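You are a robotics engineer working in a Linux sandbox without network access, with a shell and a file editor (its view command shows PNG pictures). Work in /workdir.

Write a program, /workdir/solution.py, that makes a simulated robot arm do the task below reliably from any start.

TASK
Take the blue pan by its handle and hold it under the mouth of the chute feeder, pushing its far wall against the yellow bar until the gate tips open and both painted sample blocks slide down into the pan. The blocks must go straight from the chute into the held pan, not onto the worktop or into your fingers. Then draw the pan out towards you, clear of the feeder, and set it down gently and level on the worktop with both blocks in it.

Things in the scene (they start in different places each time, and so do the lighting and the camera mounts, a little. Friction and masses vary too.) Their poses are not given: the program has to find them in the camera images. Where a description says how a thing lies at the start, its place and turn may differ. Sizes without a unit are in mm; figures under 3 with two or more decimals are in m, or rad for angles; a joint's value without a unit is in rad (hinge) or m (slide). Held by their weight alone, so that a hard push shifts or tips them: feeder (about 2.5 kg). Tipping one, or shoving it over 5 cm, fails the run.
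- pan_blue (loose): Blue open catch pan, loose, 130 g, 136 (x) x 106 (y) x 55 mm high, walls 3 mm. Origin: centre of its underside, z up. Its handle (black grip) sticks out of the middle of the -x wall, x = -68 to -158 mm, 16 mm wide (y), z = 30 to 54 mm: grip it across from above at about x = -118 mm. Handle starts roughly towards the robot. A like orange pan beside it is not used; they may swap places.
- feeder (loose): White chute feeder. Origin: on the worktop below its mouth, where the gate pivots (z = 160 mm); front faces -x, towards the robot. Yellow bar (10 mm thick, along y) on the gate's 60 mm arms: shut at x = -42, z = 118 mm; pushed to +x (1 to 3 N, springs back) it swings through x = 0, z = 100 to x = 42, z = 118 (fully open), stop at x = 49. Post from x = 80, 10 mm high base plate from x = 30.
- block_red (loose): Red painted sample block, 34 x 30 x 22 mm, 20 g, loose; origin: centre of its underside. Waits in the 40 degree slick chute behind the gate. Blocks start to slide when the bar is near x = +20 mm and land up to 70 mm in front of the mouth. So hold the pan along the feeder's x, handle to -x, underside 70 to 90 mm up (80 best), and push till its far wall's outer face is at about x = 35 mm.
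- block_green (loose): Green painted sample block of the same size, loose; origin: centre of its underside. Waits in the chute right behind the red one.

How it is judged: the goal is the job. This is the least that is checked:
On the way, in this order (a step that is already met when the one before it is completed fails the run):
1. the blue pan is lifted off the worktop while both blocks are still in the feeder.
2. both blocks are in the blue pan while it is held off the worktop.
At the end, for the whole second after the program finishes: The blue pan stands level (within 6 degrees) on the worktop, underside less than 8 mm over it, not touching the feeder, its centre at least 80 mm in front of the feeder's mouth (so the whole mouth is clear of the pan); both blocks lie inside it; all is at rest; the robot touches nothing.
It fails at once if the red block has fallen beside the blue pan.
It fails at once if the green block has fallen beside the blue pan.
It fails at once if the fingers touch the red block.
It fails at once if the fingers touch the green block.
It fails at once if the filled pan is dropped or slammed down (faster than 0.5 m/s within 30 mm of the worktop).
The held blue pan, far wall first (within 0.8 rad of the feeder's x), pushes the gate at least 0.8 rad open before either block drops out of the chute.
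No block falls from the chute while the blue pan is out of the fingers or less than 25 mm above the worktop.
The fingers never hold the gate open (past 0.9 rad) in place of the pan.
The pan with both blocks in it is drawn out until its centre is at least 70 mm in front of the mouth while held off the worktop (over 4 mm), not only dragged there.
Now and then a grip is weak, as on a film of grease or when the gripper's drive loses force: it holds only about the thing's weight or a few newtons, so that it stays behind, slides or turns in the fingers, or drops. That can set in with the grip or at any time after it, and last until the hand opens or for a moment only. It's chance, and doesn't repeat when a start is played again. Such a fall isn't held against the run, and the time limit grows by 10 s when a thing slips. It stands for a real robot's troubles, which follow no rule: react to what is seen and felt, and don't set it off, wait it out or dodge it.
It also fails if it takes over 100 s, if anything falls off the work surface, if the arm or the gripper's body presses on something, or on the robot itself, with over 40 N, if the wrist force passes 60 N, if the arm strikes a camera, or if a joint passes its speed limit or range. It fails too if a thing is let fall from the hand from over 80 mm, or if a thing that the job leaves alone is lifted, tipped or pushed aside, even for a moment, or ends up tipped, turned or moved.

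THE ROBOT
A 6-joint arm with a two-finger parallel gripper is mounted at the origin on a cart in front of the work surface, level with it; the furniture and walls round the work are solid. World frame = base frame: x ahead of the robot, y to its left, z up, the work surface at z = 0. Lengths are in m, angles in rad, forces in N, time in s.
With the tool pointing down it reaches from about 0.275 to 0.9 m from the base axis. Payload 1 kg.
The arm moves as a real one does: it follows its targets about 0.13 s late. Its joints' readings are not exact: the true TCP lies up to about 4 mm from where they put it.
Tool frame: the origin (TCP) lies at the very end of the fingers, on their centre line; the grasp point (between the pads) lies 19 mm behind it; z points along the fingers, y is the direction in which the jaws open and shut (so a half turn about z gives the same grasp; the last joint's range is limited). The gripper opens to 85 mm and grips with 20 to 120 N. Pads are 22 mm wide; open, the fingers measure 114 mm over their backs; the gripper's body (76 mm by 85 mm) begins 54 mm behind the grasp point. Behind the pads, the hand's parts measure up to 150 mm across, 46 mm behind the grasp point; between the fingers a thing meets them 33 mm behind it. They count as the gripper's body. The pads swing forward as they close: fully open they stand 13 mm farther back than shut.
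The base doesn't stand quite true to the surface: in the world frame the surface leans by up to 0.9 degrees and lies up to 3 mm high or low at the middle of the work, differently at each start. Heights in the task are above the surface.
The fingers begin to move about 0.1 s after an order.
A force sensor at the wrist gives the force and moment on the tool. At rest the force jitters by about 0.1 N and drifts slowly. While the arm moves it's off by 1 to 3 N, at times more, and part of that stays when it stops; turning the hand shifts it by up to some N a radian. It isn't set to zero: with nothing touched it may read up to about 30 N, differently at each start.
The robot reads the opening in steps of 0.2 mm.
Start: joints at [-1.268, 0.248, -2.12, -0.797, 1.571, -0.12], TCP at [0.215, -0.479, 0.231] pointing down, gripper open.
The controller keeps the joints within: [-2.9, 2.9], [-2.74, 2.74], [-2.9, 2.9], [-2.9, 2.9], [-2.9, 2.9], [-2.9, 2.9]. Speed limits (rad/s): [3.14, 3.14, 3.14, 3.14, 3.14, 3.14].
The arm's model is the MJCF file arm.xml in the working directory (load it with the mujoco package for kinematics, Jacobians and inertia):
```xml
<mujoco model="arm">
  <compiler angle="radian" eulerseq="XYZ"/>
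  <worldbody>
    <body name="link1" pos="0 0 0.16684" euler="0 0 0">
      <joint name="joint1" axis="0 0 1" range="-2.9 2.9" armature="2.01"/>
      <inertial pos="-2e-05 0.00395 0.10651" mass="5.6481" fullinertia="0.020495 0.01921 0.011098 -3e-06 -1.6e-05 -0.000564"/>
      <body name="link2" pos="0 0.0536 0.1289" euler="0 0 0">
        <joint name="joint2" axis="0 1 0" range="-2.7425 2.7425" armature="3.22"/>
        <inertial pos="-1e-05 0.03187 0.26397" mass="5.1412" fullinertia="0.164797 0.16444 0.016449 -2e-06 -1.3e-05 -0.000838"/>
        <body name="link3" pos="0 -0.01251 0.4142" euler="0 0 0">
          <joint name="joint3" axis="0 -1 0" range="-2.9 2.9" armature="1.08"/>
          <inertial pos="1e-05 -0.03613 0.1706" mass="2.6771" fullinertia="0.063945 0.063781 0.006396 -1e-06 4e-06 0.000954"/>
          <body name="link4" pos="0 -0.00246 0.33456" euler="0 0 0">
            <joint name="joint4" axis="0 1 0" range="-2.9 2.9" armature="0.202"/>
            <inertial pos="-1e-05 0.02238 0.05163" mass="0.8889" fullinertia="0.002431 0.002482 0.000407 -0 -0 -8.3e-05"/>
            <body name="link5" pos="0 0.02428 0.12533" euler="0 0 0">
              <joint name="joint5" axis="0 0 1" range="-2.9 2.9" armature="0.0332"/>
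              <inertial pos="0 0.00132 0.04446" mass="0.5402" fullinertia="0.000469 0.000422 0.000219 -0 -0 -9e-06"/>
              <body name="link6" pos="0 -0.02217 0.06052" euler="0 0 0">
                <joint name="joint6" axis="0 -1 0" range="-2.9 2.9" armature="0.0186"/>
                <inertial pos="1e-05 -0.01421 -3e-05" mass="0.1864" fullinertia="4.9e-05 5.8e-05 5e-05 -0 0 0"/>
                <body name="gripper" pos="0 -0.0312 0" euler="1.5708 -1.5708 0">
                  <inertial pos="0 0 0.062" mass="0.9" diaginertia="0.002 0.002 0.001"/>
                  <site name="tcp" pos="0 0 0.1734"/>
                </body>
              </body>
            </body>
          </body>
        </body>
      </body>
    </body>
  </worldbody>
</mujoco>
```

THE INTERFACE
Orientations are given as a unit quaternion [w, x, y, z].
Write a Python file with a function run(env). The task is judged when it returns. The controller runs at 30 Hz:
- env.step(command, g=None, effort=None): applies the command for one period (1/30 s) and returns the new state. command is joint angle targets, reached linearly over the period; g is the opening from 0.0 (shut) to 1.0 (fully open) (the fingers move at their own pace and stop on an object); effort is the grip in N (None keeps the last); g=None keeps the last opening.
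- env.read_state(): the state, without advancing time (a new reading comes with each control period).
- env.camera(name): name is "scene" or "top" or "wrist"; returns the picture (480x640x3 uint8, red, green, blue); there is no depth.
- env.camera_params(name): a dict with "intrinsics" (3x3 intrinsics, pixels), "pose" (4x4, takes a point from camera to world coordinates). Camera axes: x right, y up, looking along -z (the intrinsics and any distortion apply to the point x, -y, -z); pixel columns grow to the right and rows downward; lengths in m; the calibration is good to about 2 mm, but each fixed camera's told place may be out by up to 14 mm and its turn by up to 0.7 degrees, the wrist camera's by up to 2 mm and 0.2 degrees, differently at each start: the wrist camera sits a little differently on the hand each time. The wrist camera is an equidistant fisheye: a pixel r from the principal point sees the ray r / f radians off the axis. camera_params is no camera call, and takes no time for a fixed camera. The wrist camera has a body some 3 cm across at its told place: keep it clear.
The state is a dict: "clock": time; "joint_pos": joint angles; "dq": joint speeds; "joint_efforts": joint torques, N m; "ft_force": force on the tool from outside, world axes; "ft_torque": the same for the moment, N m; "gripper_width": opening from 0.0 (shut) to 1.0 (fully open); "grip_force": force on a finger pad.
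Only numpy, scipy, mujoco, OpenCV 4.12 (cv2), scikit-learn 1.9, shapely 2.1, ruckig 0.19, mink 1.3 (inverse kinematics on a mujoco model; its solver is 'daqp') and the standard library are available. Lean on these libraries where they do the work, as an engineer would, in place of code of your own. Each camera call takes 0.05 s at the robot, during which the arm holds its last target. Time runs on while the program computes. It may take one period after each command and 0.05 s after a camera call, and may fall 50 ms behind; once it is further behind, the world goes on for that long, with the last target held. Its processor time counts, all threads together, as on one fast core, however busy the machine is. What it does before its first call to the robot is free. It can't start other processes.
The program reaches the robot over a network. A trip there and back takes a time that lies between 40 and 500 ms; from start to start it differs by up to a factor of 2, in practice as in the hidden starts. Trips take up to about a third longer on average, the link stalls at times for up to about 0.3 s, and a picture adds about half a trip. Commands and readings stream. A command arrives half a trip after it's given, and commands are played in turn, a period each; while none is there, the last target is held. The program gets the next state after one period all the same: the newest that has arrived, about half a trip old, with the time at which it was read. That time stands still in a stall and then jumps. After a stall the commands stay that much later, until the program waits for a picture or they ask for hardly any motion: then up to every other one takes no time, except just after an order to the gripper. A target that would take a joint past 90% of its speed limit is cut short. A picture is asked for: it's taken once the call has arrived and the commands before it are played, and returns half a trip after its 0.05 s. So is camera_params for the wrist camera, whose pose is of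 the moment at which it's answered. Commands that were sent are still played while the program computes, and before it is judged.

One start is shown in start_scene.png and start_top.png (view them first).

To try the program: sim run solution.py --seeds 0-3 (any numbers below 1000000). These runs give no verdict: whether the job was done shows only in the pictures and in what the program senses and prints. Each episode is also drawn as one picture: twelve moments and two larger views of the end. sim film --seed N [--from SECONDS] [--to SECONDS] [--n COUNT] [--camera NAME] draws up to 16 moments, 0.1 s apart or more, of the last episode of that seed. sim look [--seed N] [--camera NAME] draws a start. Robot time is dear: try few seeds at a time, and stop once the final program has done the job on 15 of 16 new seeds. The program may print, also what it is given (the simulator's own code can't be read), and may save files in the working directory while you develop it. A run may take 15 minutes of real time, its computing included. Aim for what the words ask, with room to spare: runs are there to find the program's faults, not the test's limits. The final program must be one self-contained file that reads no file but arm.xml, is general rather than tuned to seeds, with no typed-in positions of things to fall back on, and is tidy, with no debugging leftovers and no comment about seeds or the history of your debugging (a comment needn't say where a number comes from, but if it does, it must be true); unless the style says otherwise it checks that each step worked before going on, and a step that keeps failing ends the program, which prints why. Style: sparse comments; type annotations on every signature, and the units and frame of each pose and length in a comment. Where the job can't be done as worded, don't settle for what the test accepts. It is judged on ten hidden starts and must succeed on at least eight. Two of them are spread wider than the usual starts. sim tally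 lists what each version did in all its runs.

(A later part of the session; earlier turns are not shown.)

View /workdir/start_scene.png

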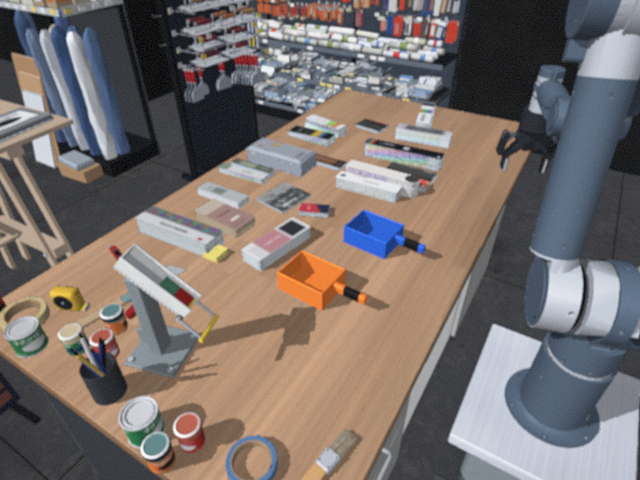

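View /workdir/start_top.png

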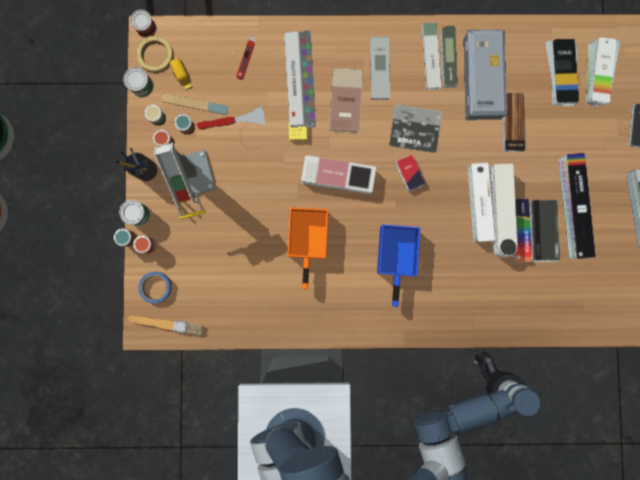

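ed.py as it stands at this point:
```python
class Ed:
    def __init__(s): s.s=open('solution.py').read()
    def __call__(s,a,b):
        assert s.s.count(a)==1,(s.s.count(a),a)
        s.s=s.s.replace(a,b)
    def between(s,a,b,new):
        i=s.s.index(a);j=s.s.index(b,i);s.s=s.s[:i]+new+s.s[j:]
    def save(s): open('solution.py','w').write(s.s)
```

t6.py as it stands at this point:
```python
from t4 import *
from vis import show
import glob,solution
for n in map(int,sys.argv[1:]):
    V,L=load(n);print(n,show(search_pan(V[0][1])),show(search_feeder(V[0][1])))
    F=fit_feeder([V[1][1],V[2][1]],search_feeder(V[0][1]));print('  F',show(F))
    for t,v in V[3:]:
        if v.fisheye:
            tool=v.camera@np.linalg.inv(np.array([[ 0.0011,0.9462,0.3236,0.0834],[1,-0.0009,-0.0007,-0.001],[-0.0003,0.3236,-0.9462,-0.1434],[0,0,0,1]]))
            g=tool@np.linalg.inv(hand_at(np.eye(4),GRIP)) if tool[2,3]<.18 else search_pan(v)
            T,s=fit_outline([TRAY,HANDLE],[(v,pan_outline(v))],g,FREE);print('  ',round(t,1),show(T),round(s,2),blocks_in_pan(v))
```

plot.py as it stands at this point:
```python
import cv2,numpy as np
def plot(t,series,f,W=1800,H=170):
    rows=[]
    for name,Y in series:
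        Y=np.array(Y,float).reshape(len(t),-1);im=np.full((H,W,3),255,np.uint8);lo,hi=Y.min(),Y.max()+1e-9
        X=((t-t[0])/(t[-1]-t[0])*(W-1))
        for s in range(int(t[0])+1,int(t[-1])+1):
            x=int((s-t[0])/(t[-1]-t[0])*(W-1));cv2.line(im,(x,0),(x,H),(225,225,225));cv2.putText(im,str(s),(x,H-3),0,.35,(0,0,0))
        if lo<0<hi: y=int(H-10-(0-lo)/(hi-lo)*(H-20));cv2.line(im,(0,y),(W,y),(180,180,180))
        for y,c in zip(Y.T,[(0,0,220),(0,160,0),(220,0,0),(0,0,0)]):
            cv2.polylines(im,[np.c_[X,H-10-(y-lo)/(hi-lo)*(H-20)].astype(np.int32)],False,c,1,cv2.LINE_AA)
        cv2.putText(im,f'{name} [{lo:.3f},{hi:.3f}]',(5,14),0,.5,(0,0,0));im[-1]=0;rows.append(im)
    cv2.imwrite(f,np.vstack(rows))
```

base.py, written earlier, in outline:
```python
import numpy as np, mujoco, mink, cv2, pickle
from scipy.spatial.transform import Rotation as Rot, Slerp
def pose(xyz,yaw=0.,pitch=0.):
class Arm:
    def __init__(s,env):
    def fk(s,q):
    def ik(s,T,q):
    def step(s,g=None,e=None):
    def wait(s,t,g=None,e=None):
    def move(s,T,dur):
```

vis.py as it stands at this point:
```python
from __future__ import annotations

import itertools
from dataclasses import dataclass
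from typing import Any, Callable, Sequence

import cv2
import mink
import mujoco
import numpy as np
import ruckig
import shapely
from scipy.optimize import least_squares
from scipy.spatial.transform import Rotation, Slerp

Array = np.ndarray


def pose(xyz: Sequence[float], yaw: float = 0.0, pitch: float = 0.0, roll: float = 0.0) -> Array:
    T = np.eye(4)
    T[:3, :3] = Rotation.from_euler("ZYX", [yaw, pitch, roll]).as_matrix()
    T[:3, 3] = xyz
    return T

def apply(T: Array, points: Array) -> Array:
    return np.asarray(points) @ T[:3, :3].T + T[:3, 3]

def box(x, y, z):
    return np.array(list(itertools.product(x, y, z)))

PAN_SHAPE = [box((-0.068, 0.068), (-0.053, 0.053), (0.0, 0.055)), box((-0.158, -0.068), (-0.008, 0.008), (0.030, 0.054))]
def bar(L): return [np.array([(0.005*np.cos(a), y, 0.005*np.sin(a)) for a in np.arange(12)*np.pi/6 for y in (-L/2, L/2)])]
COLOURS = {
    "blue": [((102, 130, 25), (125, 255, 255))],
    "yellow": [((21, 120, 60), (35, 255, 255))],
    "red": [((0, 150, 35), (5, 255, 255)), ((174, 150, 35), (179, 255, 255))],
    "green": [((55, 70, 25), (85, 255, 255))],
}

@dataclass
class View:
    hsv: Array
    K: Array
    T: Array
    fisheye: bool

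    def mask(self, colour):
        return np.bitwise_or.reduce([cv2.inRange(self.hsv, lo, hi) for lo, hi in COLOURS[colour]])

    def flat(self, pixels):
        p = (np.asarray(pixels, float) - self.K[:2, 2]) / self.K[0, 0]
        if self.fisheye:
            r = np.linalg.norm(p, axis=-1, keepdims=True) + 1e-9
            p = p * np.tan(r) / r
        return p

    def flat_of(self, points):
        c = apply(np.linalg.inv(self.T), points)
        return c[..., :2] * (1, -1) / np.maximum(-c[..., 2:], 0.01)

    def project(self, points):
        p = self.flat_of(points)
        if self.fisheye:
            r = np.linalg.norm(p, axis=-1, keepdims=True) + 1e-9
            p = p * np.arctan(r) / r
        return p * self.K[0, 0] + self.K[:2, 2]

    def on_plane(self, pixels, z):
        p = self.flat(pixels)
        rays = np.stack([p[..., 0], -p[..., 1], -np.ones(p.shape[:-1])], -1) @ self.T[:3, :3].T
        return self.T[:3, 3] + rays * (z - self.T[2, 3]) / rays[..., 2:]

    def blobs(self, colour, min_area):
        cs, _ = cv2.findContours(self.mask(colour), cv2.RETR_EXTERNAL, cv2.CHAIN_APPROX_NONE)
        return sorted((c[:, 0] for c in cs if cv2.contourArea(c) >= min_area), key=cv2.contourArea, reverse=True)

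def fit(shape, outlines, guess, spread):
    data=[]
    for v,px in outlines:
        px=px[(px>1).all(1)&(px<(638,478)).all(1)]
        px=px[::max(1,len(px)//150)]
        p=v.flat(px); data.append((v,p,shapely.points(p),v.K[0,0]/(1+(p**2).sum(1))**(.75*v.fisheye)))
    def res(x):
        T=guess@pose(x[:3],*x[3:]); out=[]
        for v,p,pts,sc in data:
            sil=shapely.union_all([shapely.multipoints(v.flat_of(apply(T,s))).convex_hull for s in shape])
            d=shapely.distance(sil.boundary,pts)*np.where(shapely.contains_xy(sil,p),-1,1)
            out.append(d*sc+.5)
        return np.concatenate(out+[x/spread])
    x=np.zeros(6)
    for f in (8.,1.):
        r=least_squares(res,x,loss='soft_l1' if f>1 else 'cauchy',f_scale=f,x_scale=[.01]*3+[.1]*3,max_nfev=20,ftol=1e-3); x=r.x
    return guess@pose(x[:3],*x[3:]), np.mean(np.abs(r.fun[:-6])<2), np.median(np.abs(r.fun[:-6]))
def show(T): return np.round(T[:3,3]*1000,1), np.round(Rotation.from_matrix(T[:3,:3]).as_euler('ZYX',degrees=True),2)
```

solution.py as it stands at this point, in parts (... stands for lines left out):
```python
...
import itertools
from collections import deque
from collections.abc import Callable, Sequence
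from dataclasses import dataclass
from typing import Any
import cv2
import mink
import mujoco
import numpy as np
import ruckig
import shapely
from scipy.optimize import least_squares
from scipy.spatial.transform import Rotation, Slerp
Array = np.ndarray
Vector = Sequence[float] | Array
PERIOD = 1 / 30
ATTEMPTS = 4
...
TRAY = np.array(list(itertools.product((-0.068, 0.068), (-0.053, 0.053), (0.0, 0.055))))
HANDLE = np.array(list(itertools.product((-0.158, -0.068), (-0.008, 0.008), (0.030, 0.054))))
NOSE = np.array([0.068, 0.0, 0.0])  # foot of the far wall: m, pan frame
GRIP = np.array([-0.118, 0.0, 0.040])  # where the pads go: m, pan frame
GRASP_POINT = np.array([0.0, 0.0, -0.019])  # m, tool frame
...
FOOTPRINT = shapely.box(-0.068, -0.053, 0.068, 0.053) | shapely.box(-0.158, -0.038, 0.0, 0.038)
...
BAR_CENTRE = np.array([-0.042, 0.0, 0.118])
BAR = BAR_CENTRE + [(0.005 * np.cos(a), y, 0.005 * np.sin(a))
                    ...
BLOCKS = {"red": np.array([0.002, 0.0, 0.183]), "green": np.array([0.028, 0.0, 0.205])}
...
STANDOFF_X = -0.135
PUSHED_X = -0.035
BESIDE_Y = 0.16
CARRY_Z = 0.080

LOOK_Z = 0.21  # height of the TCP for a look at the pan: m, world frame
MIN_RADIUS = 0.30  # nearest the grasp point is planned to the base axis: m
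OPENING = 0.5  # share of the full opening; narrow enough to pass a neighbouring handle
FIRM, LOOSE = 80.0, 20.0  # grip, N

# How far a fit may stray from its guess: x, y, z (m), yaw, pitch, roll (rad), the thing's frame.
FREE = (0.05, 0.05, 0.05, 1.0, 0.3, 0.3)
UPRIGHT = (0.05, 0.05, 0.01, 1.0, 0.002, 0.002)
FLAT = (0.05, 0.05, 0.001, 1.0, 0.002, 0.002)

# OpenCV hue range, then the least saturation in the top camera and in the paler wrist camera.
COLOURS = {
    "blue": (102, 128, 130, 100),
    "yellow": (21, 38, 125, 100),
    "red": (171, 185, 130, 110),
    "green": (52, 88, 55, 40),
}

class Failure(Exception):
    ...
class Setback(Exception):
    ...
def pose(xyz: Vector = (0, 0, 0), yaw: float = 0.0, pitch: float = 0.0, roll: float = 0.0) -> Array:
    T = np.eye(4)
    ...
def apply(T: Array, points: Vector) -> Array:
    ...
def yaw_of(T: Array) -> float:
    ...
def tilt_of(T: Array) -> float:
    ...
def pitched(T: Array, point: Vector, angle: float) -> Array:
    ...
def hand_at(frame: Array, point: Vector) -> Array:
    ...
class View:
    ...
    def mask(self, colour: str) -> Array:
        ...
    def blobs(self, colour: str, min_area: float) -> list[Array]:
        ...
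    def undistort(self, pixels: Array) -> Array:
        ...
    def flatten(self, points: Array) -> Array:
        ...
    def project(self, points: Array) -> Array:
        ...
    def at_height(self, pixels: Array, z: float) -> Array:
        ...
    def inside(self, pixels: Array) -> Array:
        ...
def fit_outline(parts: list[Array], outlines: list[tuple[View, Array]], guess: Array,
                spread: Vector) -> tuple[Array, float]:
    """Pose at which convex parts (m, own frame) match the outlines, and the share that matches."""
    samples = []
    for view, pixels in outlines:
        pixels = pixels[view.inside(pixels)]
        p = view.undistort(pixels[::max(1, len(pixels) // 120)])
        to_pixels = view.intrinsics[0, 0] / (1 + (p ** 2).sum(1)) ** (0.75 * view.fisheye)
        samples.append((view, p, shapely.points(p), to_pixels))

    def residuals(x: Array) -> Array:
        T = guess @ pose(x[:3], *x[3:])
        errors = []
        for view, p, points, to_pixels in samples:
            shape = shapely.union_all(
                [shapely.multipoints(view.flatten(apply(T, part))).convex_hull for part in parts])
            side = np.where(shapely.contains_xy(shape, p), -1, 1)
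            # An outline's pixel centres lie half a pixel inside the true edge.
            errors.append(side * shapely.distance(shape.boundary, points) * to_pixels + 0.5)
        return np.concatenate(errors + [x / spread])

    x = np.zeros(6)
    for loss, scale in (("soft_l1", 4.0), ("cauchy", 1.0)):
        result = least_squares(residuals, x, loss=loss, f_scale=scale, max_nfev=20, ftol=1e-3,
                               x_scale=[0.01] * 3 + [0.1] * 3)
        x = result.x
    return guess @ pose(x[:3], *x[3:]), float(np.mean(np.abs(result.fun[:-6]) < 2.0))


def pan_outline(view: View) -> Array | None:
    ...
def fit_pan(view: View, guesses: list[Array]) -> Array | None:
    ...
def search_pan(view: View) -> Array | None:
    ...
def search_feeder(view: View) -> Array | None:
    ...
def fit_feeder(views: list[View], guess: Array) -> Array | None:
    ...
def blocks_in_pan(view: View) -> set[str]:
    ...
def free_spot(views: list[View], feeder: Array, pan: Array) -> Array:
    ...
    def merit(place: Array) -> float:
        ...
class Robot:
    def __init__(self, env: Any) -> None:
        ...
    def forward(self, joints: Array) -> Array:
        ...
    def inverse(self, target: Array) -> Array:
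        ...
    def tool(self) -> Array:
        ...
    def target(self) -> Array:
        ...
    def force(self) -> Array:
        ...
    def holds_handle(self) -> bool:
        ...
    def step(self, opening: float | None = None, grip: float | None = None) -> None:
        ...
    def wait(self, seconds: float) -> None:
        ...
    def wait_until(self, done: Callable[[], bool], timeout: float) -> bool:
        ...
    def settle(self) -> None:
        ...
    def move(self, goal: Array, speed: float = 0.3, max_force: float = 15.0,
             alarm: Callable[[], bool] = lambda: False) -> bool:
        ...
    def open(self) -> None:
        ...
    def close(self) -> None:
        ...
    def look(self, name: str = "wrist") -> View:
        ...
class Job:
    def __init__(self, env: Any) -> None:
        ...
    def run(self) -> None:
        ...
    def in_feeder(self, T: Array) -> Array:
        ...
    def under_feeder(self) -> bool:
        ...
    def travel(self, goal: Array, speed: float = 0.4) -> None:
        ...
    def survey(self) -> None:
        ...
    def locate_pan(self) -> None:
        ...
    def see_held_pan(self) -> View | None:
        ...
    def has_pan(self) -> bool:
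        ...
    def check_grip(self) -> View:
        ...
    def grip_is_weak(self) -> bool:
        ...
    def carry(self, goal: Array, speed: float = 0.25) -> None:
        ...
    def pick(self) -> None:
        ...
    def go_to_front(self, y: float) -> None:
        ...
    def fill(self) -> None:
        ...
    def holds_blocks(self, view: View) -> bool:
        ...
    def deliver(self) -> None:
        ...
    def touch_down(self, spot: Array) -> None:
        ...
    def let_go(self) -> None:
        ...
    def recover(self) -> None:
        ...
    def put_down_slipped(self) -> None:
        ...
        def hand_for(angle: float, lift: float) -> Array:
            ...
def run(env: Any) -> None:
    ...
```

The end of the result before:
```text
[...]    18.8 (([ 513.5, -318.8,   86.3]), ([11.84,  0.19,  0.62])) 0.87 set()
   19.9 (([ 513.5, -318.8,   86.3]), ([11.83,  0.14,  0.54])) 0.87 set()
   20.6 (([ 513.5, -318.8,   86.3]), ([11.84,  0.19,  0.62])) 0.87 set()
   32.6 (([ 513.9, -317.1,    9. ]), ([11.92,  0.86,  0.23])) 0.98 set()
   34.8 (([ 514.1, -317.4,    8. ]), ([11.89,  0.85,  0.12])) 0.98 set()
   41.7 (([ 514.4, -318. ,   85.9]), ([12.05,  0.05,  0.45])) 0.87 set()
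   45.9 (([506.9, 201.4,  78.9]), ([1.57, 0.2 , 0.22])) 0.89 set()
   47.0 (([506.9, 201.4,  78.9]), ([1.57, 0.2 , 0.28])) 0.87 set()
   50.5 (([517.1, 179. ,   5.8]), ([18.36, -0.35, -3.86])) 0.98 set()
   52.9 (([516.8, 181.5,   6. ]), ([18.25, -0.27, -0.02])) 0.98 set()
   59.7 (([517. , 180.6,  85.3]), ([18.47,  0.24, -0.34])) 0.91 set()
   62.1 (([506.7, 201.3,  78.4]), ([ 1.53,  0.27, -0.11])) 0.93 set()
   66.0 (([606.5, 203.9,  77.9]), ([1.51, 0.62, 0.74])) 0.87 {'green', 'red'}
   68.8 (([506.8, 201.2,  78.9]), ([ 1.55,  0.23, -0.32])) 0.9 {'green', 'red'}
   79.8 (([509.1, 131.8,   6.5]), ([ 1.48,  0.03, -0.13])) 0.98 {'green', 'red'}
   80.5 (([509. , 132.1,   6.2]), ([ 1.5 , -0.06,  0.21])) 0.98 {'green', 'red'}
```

```bash
cd /workdir; python - <<'E'
from ed import Ed
r=Ed()
r.between("# How far a fit may","\n# OpenCV hue",'''# Which of x, y, z, yaw, pitch and roll a fit may change.
FLAT, UPRIGHT, FREE = [0, 1, 3], [0, 1, 2, 3], [0, 1, 2, 3, 4, 5]
''')
r("spread: Vector)","freedoms: list[int])")
r('''    def residuals(x: Array) -> Array:
        T = guess @ pose(x[:3], *x[3:])
''','''    def posed(x: Array) -> Array:
        change = np.zeros(6)
        change[freedoms] = x
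        return guess @ pose(0.01 * change[:3], *(0.1 * change[3:]))

    def residuals(x: Array) -> Array:
        T = posed(x)
''')
r("errors + [x / spread]","errors")
r("    x = np.zeros(6)\n    for loss","    x = np.zeros(len(freedoms))\n    for loss")
r('''ftol=1e-3,
                               x_scale=[0.01] * 3 + [0.1] * 3)''','ftol=1e-3)')
r("return guess @ pose(x[:3], *x[3:]), float(np.mean(np.abs(result.fun[:-6]) < 2.0))","return posed(x), float(np.mean(np.abs(result.fun) < 2.0))")
r.save()
E
python t6.py 1 3 | sed 's/array//g' | head -24;  sim run harness.py --seeds 5-10
```

```text
1 (([517.5,  -7.5,   0. ]), ([3.76, 0.  , 0.  ])) (([565.7, 237.6,   0. ]), ([9.27, 0.  , 0.  ]))
  F (([ 5.658e+02,  2.519e+02, -1.000e-01]), ([10.17,  0.  ,  0.  ]))
   12.4 (([520.4,   7.7,   3.2]), ([ 3.54, -1.84,  0.98])) 0.98 set()
   19.9 (([519.8,   6.1,  86.2]), ([ 3.6 , -1.05,  0.27])) 0.92 set()
   24.4 (([433.3, 229. ,  81.2]), ([ 9.81, -1.01,  0.44])) 0.92 set()
   28.7 (([531.8, 245.8,  80.2]), ([ 9.74, -0.72,  0.38])) 0.92 {'red', 'green'}
   31.7 (([433.7, 229.1,  81.5]), ([ 9.78, -1.05,  0.53])) 0.92 {'red', 'green'}
   45.3 (([423.3, 289.3,   3.3]), ([ 9.93, -1.01,  0.47])) 0.98 {'red', 'green'}
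   46.1 (([423.5, 289.2,   3.2]), ([ 9.87, -1.25,  0.46])) 0.98 {'red', 'green'}
3 (([ 497.9, -313.1,    0. ]), ([10.85,  0.  ,  0.  ])) (([632.7, 204.1,   0. ]), ([0.57, 0.  , 0.  ]))
  F (([641.4, 204.4,   1.6]), ([1.67, 0.  , 0.  ]))
   12.1 (([ 513.7, -318.1,    8.1]), ([11.82,  0.26,  0.15])) 0.98 set()
   18.8 (([ 513.5, -318.8,   86.3]), ([11.84,  0.19,  0.62])) 0.87 set()
   19.9 (([ 513.5, -318.8,   86.3]), ([11.83,  0.14,  0.54])) 0.87 set()
   20.6 (([ 513.5, -318.8,   86.3]), ([11.84,  0.19,  0.62])) 0.87 set()
   32.6 (([ 513.9, -317.1,    9. ]), ([11.92,  0.86,  0.23])) 0.98 set()
   34.8 (([ 514.1, -317.4,    8. ]), ([11.89,  0.85,  0.12])) 0.98 set()
   41.7 (([ 514.4, -318. ,   85.9]), ([12.05,  0.05,  0.45])) 0.87 set()
   45.9 (([506.9, 201.4,  78.9]), ([1.57, 0.2 , 0.22])) 0.89 set()
   47.0 (([506.9, 201.4,  78.9]), ([1.57, 0.2 , 0.28])) 0.87 set()
   50.5 (([517.1, 179. ,   5.8]), ([18.36, -0.35, -3.87])) 0.98 set()
   52.9 (([516.8, 181.5,   6. ]), ([18.25, -0.27, -0.02])) 0.98 set()
   59.7 (([517. , 180.6,  85.3]), ([18.47,  0.24, -0.34])) 0.91 set()
   62.1 (([506.7, 201.3,  78.4]), ([ 1.53,  0.27, -0.11])) 0.93 set()
seed 5: ran (39.93 s)
  peaks (forces smoothed over 0.04 s; joint_speed as a share of its limit): {'wrist_N': 11.75, 'joint_speed': 0.36}
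  printed:
    10.1 locate_pan [ 583.4 -356.     0.4] [19.   -1.15  0.48] 
    10.1 survey [ 583.4 -356.     0.4] [19.   -1.15  0.48] F (array([637.5, 185.7,   3.2]), array([5.08, 0.  , 0.  ])) park [-0.135  0.    -0.001]
    16.2 see_held_pan [ 582.8 -357.7   80.9] [19.05 -0.59  0.41] grip [-117.5    1.4   40.6] gf 78
    21.6 see_held_pan [503.4 173.9  84.5] [ 5.22 -0.56 -0.28] grip [-117.5    1.4   40.6] gf 78
    25.3 see_held_pan [602.9 182.8  83.7] [ 5.13 -0.23  0.32] grip [-117.7    1.5   40.6] gf 78
    27.9 see_held_pan [503.3 174.   84.4] [ 5.19 -0.58 -0.05] grip [-117.5    1.4   40.6] gf 79
    27.9 fill [503.3 174.   84.4] [ 5.19 -0.58 -0.05] 
    33.6 touch_down [503.  173.8  10.8] [5.08 0.   0.  ] dz 2.0
    38.0 locate_pan [503.8 175.1   6.3] [ 5.28 -0.05  0.54] 
    DONE
    log 4
seed 6: ran (44.31 s)
  peaks (forces smoothed over 0.04 s; joint_speed as a share of its limit): {'wrist_N': 16.24, 'joint_speed': 0.43}
  printed:
    11.2 locate_pan [ 559.4 -333.9    9. ] [19.37 -0.09  0.83] 
    11.2 survey [ 559.4 -333.9    9. ] [19.37 -0.09  0.83] F (array([603.5, 119.5,   5.3]), array([6.5, 0. , 0. ])) park [-0.135 -0.     0.002]
    17.9 see_held_pan [ 559.3 -335.6   87.3] [19.56  0.26  0.6 ] grip [-117.7    1.7   41.2] gf 80
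    23.4 see_held_pan [469.  105.1  84.7] [6.65 0.24 0.7 ] grip [-117.8    1.7   41.2] gf 80
    27.4 see_held_pan [568.2 116.1  84.2] [6.71 0.47 0.37] grip [-117.7    1.8   41.3] gf 80
    30.3 see_held_pan [469.3 105.1  85.3] [6.65 0.17 0.66] grip [-117.8    1.7   41.2] gf 80
    30.3 fill [469.3 105.1  85.3] [6.65 0.17 0.66] 
    37.0 touch_down [469.3 104.2  16.1] [6.5 0.  0. ] dz 1.6
    42.0 locate_pan [469.8 106.1  10.3] [ 6.82 -0.06  0.58] 
    DONE
    log 6
seed 7: ran (66.52 s, 0.07 s of it while the program computed)
  peaks (forces smoothed over 0.04 s; joint_speed as a share of its limit): {'wrist_N': 17.69, 'joint_speed': 0.47}
  printed:
    11.8 locate_pan [ 450.7 -215.6    4.5] [-1.96 -0.86  0.52] 
    11.8 survey [ 450.7 -215.6    4.5] [-1.96 -0.86  0.52] F (array([571.9, 165.8,   5.1]), array([4.01, 0.  , 0.  ])) park [-0.135  0.    -0.   ]
    Setback: the grip gave way.
    19.1 see_held_pan [ 450.  -216.1    3.6] [-1.87 -0.78  0.43] grip [-117.5    0.6   44.5] gf 10
    24.2 touch_down [ 450.  -216.1    3.6] [-1.87 -0.78  0.43] dz 2.1
    24.2 put_down_slipped [ 450.  -216.1    3.6] [-1.87 -0.78  0.43] 
    32.7 locate_pan [ 452.2 -213.9    4.3] [-1.7  -0.23  0.59] 
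    40.3 see_held_pan [ 452.4 -214.1   82.9] [-1.58 -0.65  0.73] grip [-118.     0.6   42.9] gf 81
    44.2 see_held_pan [437.6 157.2  86.5] [ 4.13 -0.56  0.62] grip [-117.9    0.6   42.8] gf 81
    48.5 see_held_pan [537.2 163.7  85.5] [ 3.99 -0.3   0.36] grip [-118.     0.4   43. ] gf 80
    52.1 see_held_pan [437.7 157.   86.5] [ 4.12 -0.65  0.65] grip [-118.     0.6   42.9] gf 81
    52.1 fill [437.7 157.   86.5] [ 4.12 -0.65  0.65] 
    58.6 touch_down [437.2 156.4  13.8] [4.01 0.   0.  ] dz 0.3
    64.1 locate_pan [438.3 157.7   9. ] [ 4.14 -1.66  0.63] 
    DONE
    log 7
seed 8: ran (43.61 s)
  peaks (forces smoothed over 0.04 s; joint_speed as a share of its limit): {'wrist_N': 14.92, 'joint_speed': 0.36}
  printed:
    11.9 locate_pan [ 565.5 -339.2    5.6] [-12.23  -0.22   0.28] 
    11.9 survey [ 565.5 -339.2    5.6] [-12.23  -0.22   0.28] F (array([663.7, 276.8,   0.3]), array([13.54,  0.  ,  0.  ])) park [-0.135  0.     0.003]
    18.9 see_held_pan [ 565.  -339.6   84.5] [-12.29  -0.08   0.46] grip [-117.8    0.5   41.3] gf 79
    23.1 see_held_pan [532.3 245.6  80.4] [13.49  0.06  0.67] grip [-117.7    0.5   41. ] gf 79
    27.2 see_held_pan [629.5 268.3  79.5] [13.5   0.33 -0.55] grip [-117.8    0.3   41.1] gf 79
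    30.0 see_held_pan [532.5 245.1  80.3] [13.49 -0.04  0.19] grip [-117.8    0.4   41.2] gf 79
    30.0 fill [532.5 245.1  80.3] [13.49 -0.04  0.19] 
    36.4 touch_down [532.4 245.3  12. ] [13.54  0.    0.  ] dz 0.0
    41.4 locate_pan [532.8 246.1   5. ] [13.46  0.19  0.31] 
    DONE
    log 5
seed 9: ran (44.13 s)
  peaks (forces smoothed over 0.04 s; joint_speed as a share of its limit): {'wrist_N': 17.09, 'joint_speed': 0.45}
  printed:
    11.3 locate_pan [ 473.8 -150.4    6.6] [13.44 -0.16  0.61] 
    11.3 survey [ 473.8 -150.4    6.6] [13.44 -0.16  0.61] F (array([600.1,  83.8,  -0.9]), array([13.6,  0. ,  0. ])) park [-0.135  0.     0.004]
    18.9 see_held_pan [ 472.9 -152.4   84.8] [13.57  0.25  0.73] grip [-117.1    2.    41.2] gf 80
    21.8 see_held_pan [468.5  52.9  78.6] [13.74  0.2   0.85] grip [-117.1    1.9   41.4] gf 80
    26.1 see_held_pan [565.6  75.7  77.9] [13.81  0.45 -0.4 ] grip [-117.     1.8   41.6] gf 79
    29.3 see_held_pan [468.6  52.8  79. ] [13.74  0.19  0.83] grip [-117.1    1.9   41.4] gf 80
    29.3 fill [468.6  52.8  79. ] [13.74  0.19  0.83] 
    36.2 touch_down [468.8  52.   11.9] [13.6  0.   0. ] dz 0.6
    41.8 locate_pan [469.5  53.7   5. ] [13.87  0.14  0.5 ] 
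    DONE
    log 8
seed 10: ran (46.53 s)
  peaks (forces smoothed over 0.04 s; joint_speed as a share of its limit): {'wrist_N': 17.06, 'joint_speed': 0.4}
  printed:
    11.4 locate_pan [537.9 -73.4   6.1] [10.29 -0.38 -0.4 ] 
    11.4 survey [537.9 -73.4   6.1] [10.29 -0.38 -0.4 ] F (array([623.5,  78.6,   2.2]), array([2.64, 0.  , 0.  ])) park [-0.135 -0.     0.002]
    19.0 see_held_pan [537.2 -72.9  84.8] [10.12  0.09  0.8 ] grip [-117.7   -0.1   41. ] gf 79
    23.7 see_held_pan [488.4  72.6  81.7] [2.42 0.23 0.93] grip [-117.7   -0.2   40.8] gf 79
    28.0 see_held_pan [588.2  76.9  81. ] [2.52 0.4  0.33] grip [-117.7   -0.1   41.1] gf 79
    31.2 see_held_pan [488.5  72.5  81.9] [2.49 0.33 0.6 ] grip [-117.6   -0.1   40.7] gf 79
    31.2 fill [488.5  72.5  81.9] [2.49 0.33 0.6 ] 
    38.6 touch_down [488.7  72.4  13.1] [2.64 0.   0.  ] dz 1.5
    44.2 locate_pan [489.8  73.4   7.4] [ 2.4  -0.37  0.56] 
    DONE
    log 9
seed 5 drawn, picture: /workdir/pics/film_13_5.png
seed 6 drawn, picture: /workdir/pics/film_13_6.png
seed 7 drawn, picture: /workdir/pics/film_13_7.png
seed 8 drawn, picture: /workdir/pics/film_13_8.png
seed 9 drawn, picture: /workdir/pics/film_13_9.png
seed 10 drawn, picture: /workdir/pics/film_13_10.png
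6 run
```

View /workdir/pics/film_13_7.png

```bash
cd /workdir; cat > t7.py <<'E'
from plot import *; from base import *; import sys
V,L=pickle.load(open(f'd/r{sys.argv[1]}.pkl','rb'))
L=[l for l in L if float(sys.argv[2])<l[1]['clock']<float(sys.argv[3])]
class E:
    def read_state(s): return L[0][1]
a=Arm(E());S=[l[1] for l in L];t=np.array([s['clock'] for s in S]);T=np.array([a.fk(s['joint_pos']) for s in S])
f=np.array([s['ft_force'] for s in S]);m=np.array([s['ft_torque'] for s in S])
plot(t,[('xyz',T[:,:3,3]-T[0,:3,3]),('q3',[s['joint_pos'][2] for s in S]),('f',f-f[0]),('m',m-m[0]),('w',[s['gripper_width'] for s in S]),('gf',[s['grip_force'] for s in S])],'p.png')
E
python t7.py 7 12 66
```

View /workdir/p.png

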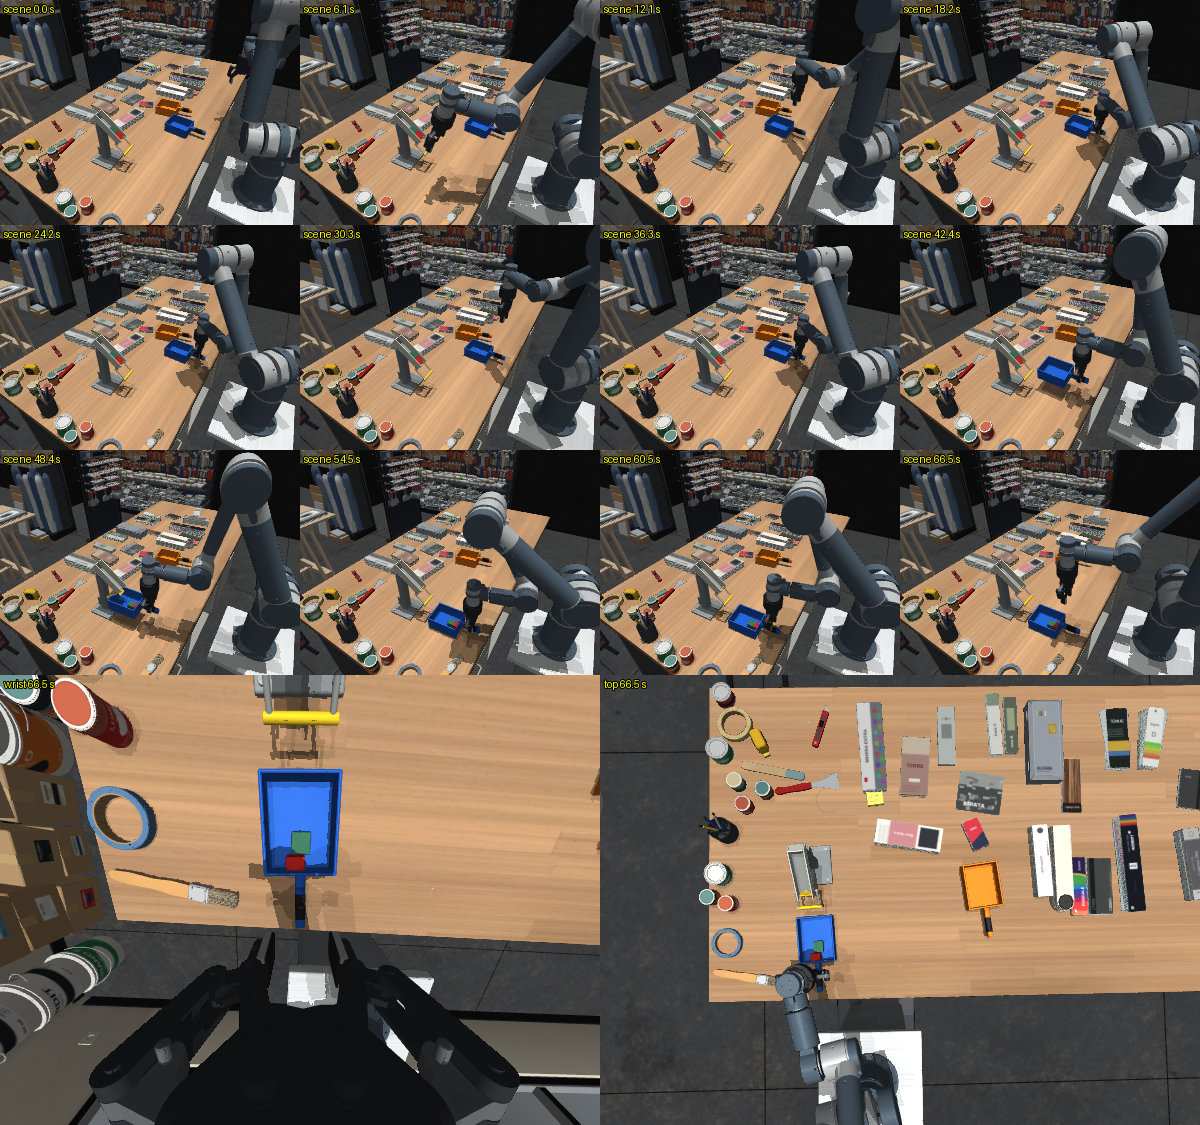

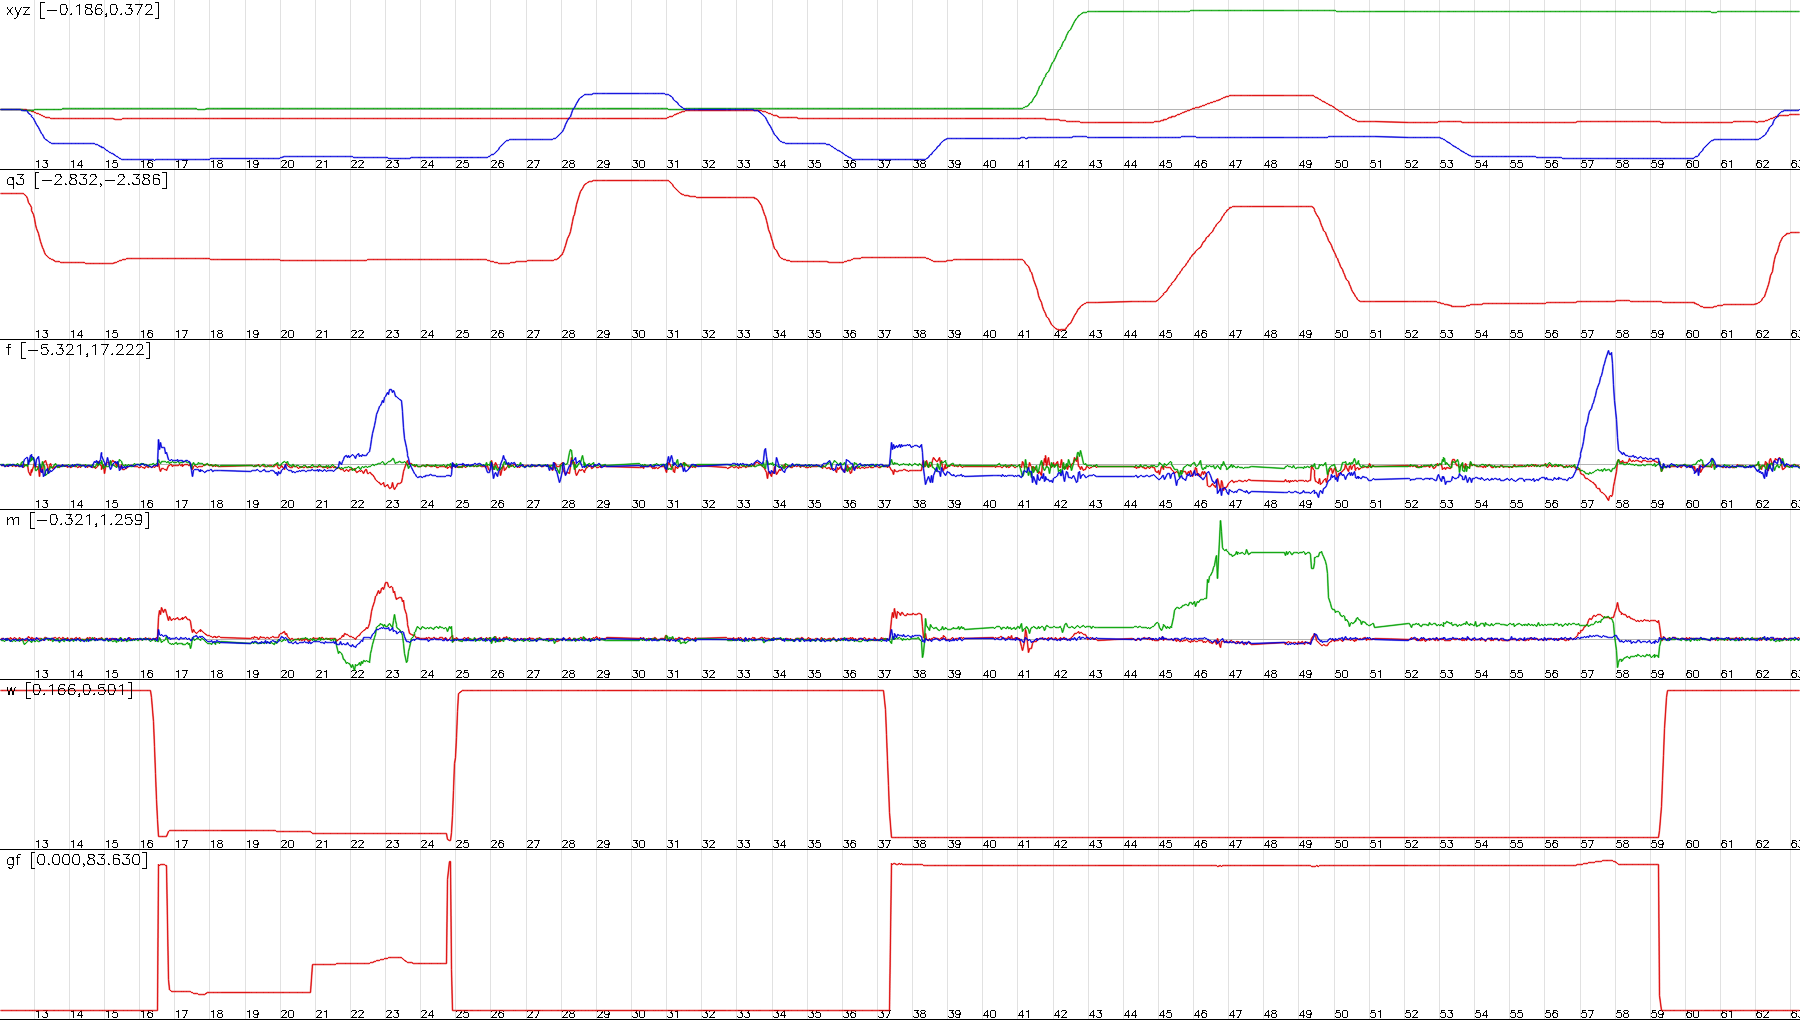

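```bash
cd /workdir; python - <<'E'
from base import *
class E:
    def read_state(s): return {'joint_pos':[0,0.248,-2.12,-0.797,1.571,0]}
a=Arm(E())
for z in (.02,.06,.1,.14,.21):
    q=a.q;o=[]
    for r in (.45,.35,.32,.3,.29,.28,.27,.26,.25):
        q=a.ik(pose([r,0,z])@DOWN,q);o.append((r,round(q[1],2),round(q[2],3),round(q[3],2)))
    print(z,np.array(o[2:]).tolist())
E
```

```text
0.02 [[0.32, 1.13, -2.841, -2.4], [0.3, 1.26, -2.9, -2.59], [0.29, 1.27, -2.9, -2.59], [0.28, 1.29, -2.9, -2.59], [0.27, 1.3, -2.9, -2.6], [0.26, 1.32, -2.9, -2.61], [0.25, 1.35, -2.9, -2.63]]
0.06 [[0.32, 0.87, -2.871, -2.17], [0.3, 0.89, -2.9, -2.2], [0.29, 0.87, -2.9, -2.16], [0.28, 0.84, -2.9, -2.11], [0.27, 0.81, -2.9, -2.07], [0.26, 0.77, -2.9, -2.01], [0.25, 0.73, -2.9, -1.96]]
0.1 [[0.32, 0.55, -2.859, -1.83], [0.3, 0.55, -2.9, -1.86], [0.29, 0.51, -2.9, -1.81], [0.28, 0.46, -2.9, -1.75], [0.27, 0.41, -2.9, -1.68], [0.26, 0.36, -2.9, -1.62], [0.25, 0.31, -2.9, -1.55]]
0.14 [[0.32, 0.23, -2.81, -1.47], [0.3, 0.21, -2.869, -1.51], [0.29, 0.21, -2.898, -1.53], [0.28, 0.16, -2.9, -1.47], [0.27, 0.1, -2.9, -1.41], [0.26, 0.04, -2.9, -1.33], [0.25, -0.02, -2.9, -1.26]]
0.21 [[0.32, -0.18, -2.673, -0.92], [0.3, -0.25, -2.713, -0.89], [0.29, -0.29, -2.731, -0.87], [0.28, -0.33, -2.749, -0.85], [0.27, -0.38, -2.765, -0.82], [0.26, -0.42, -2.78, -0.79], [0.25, -0.47, -2.793, -0.75]]
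```

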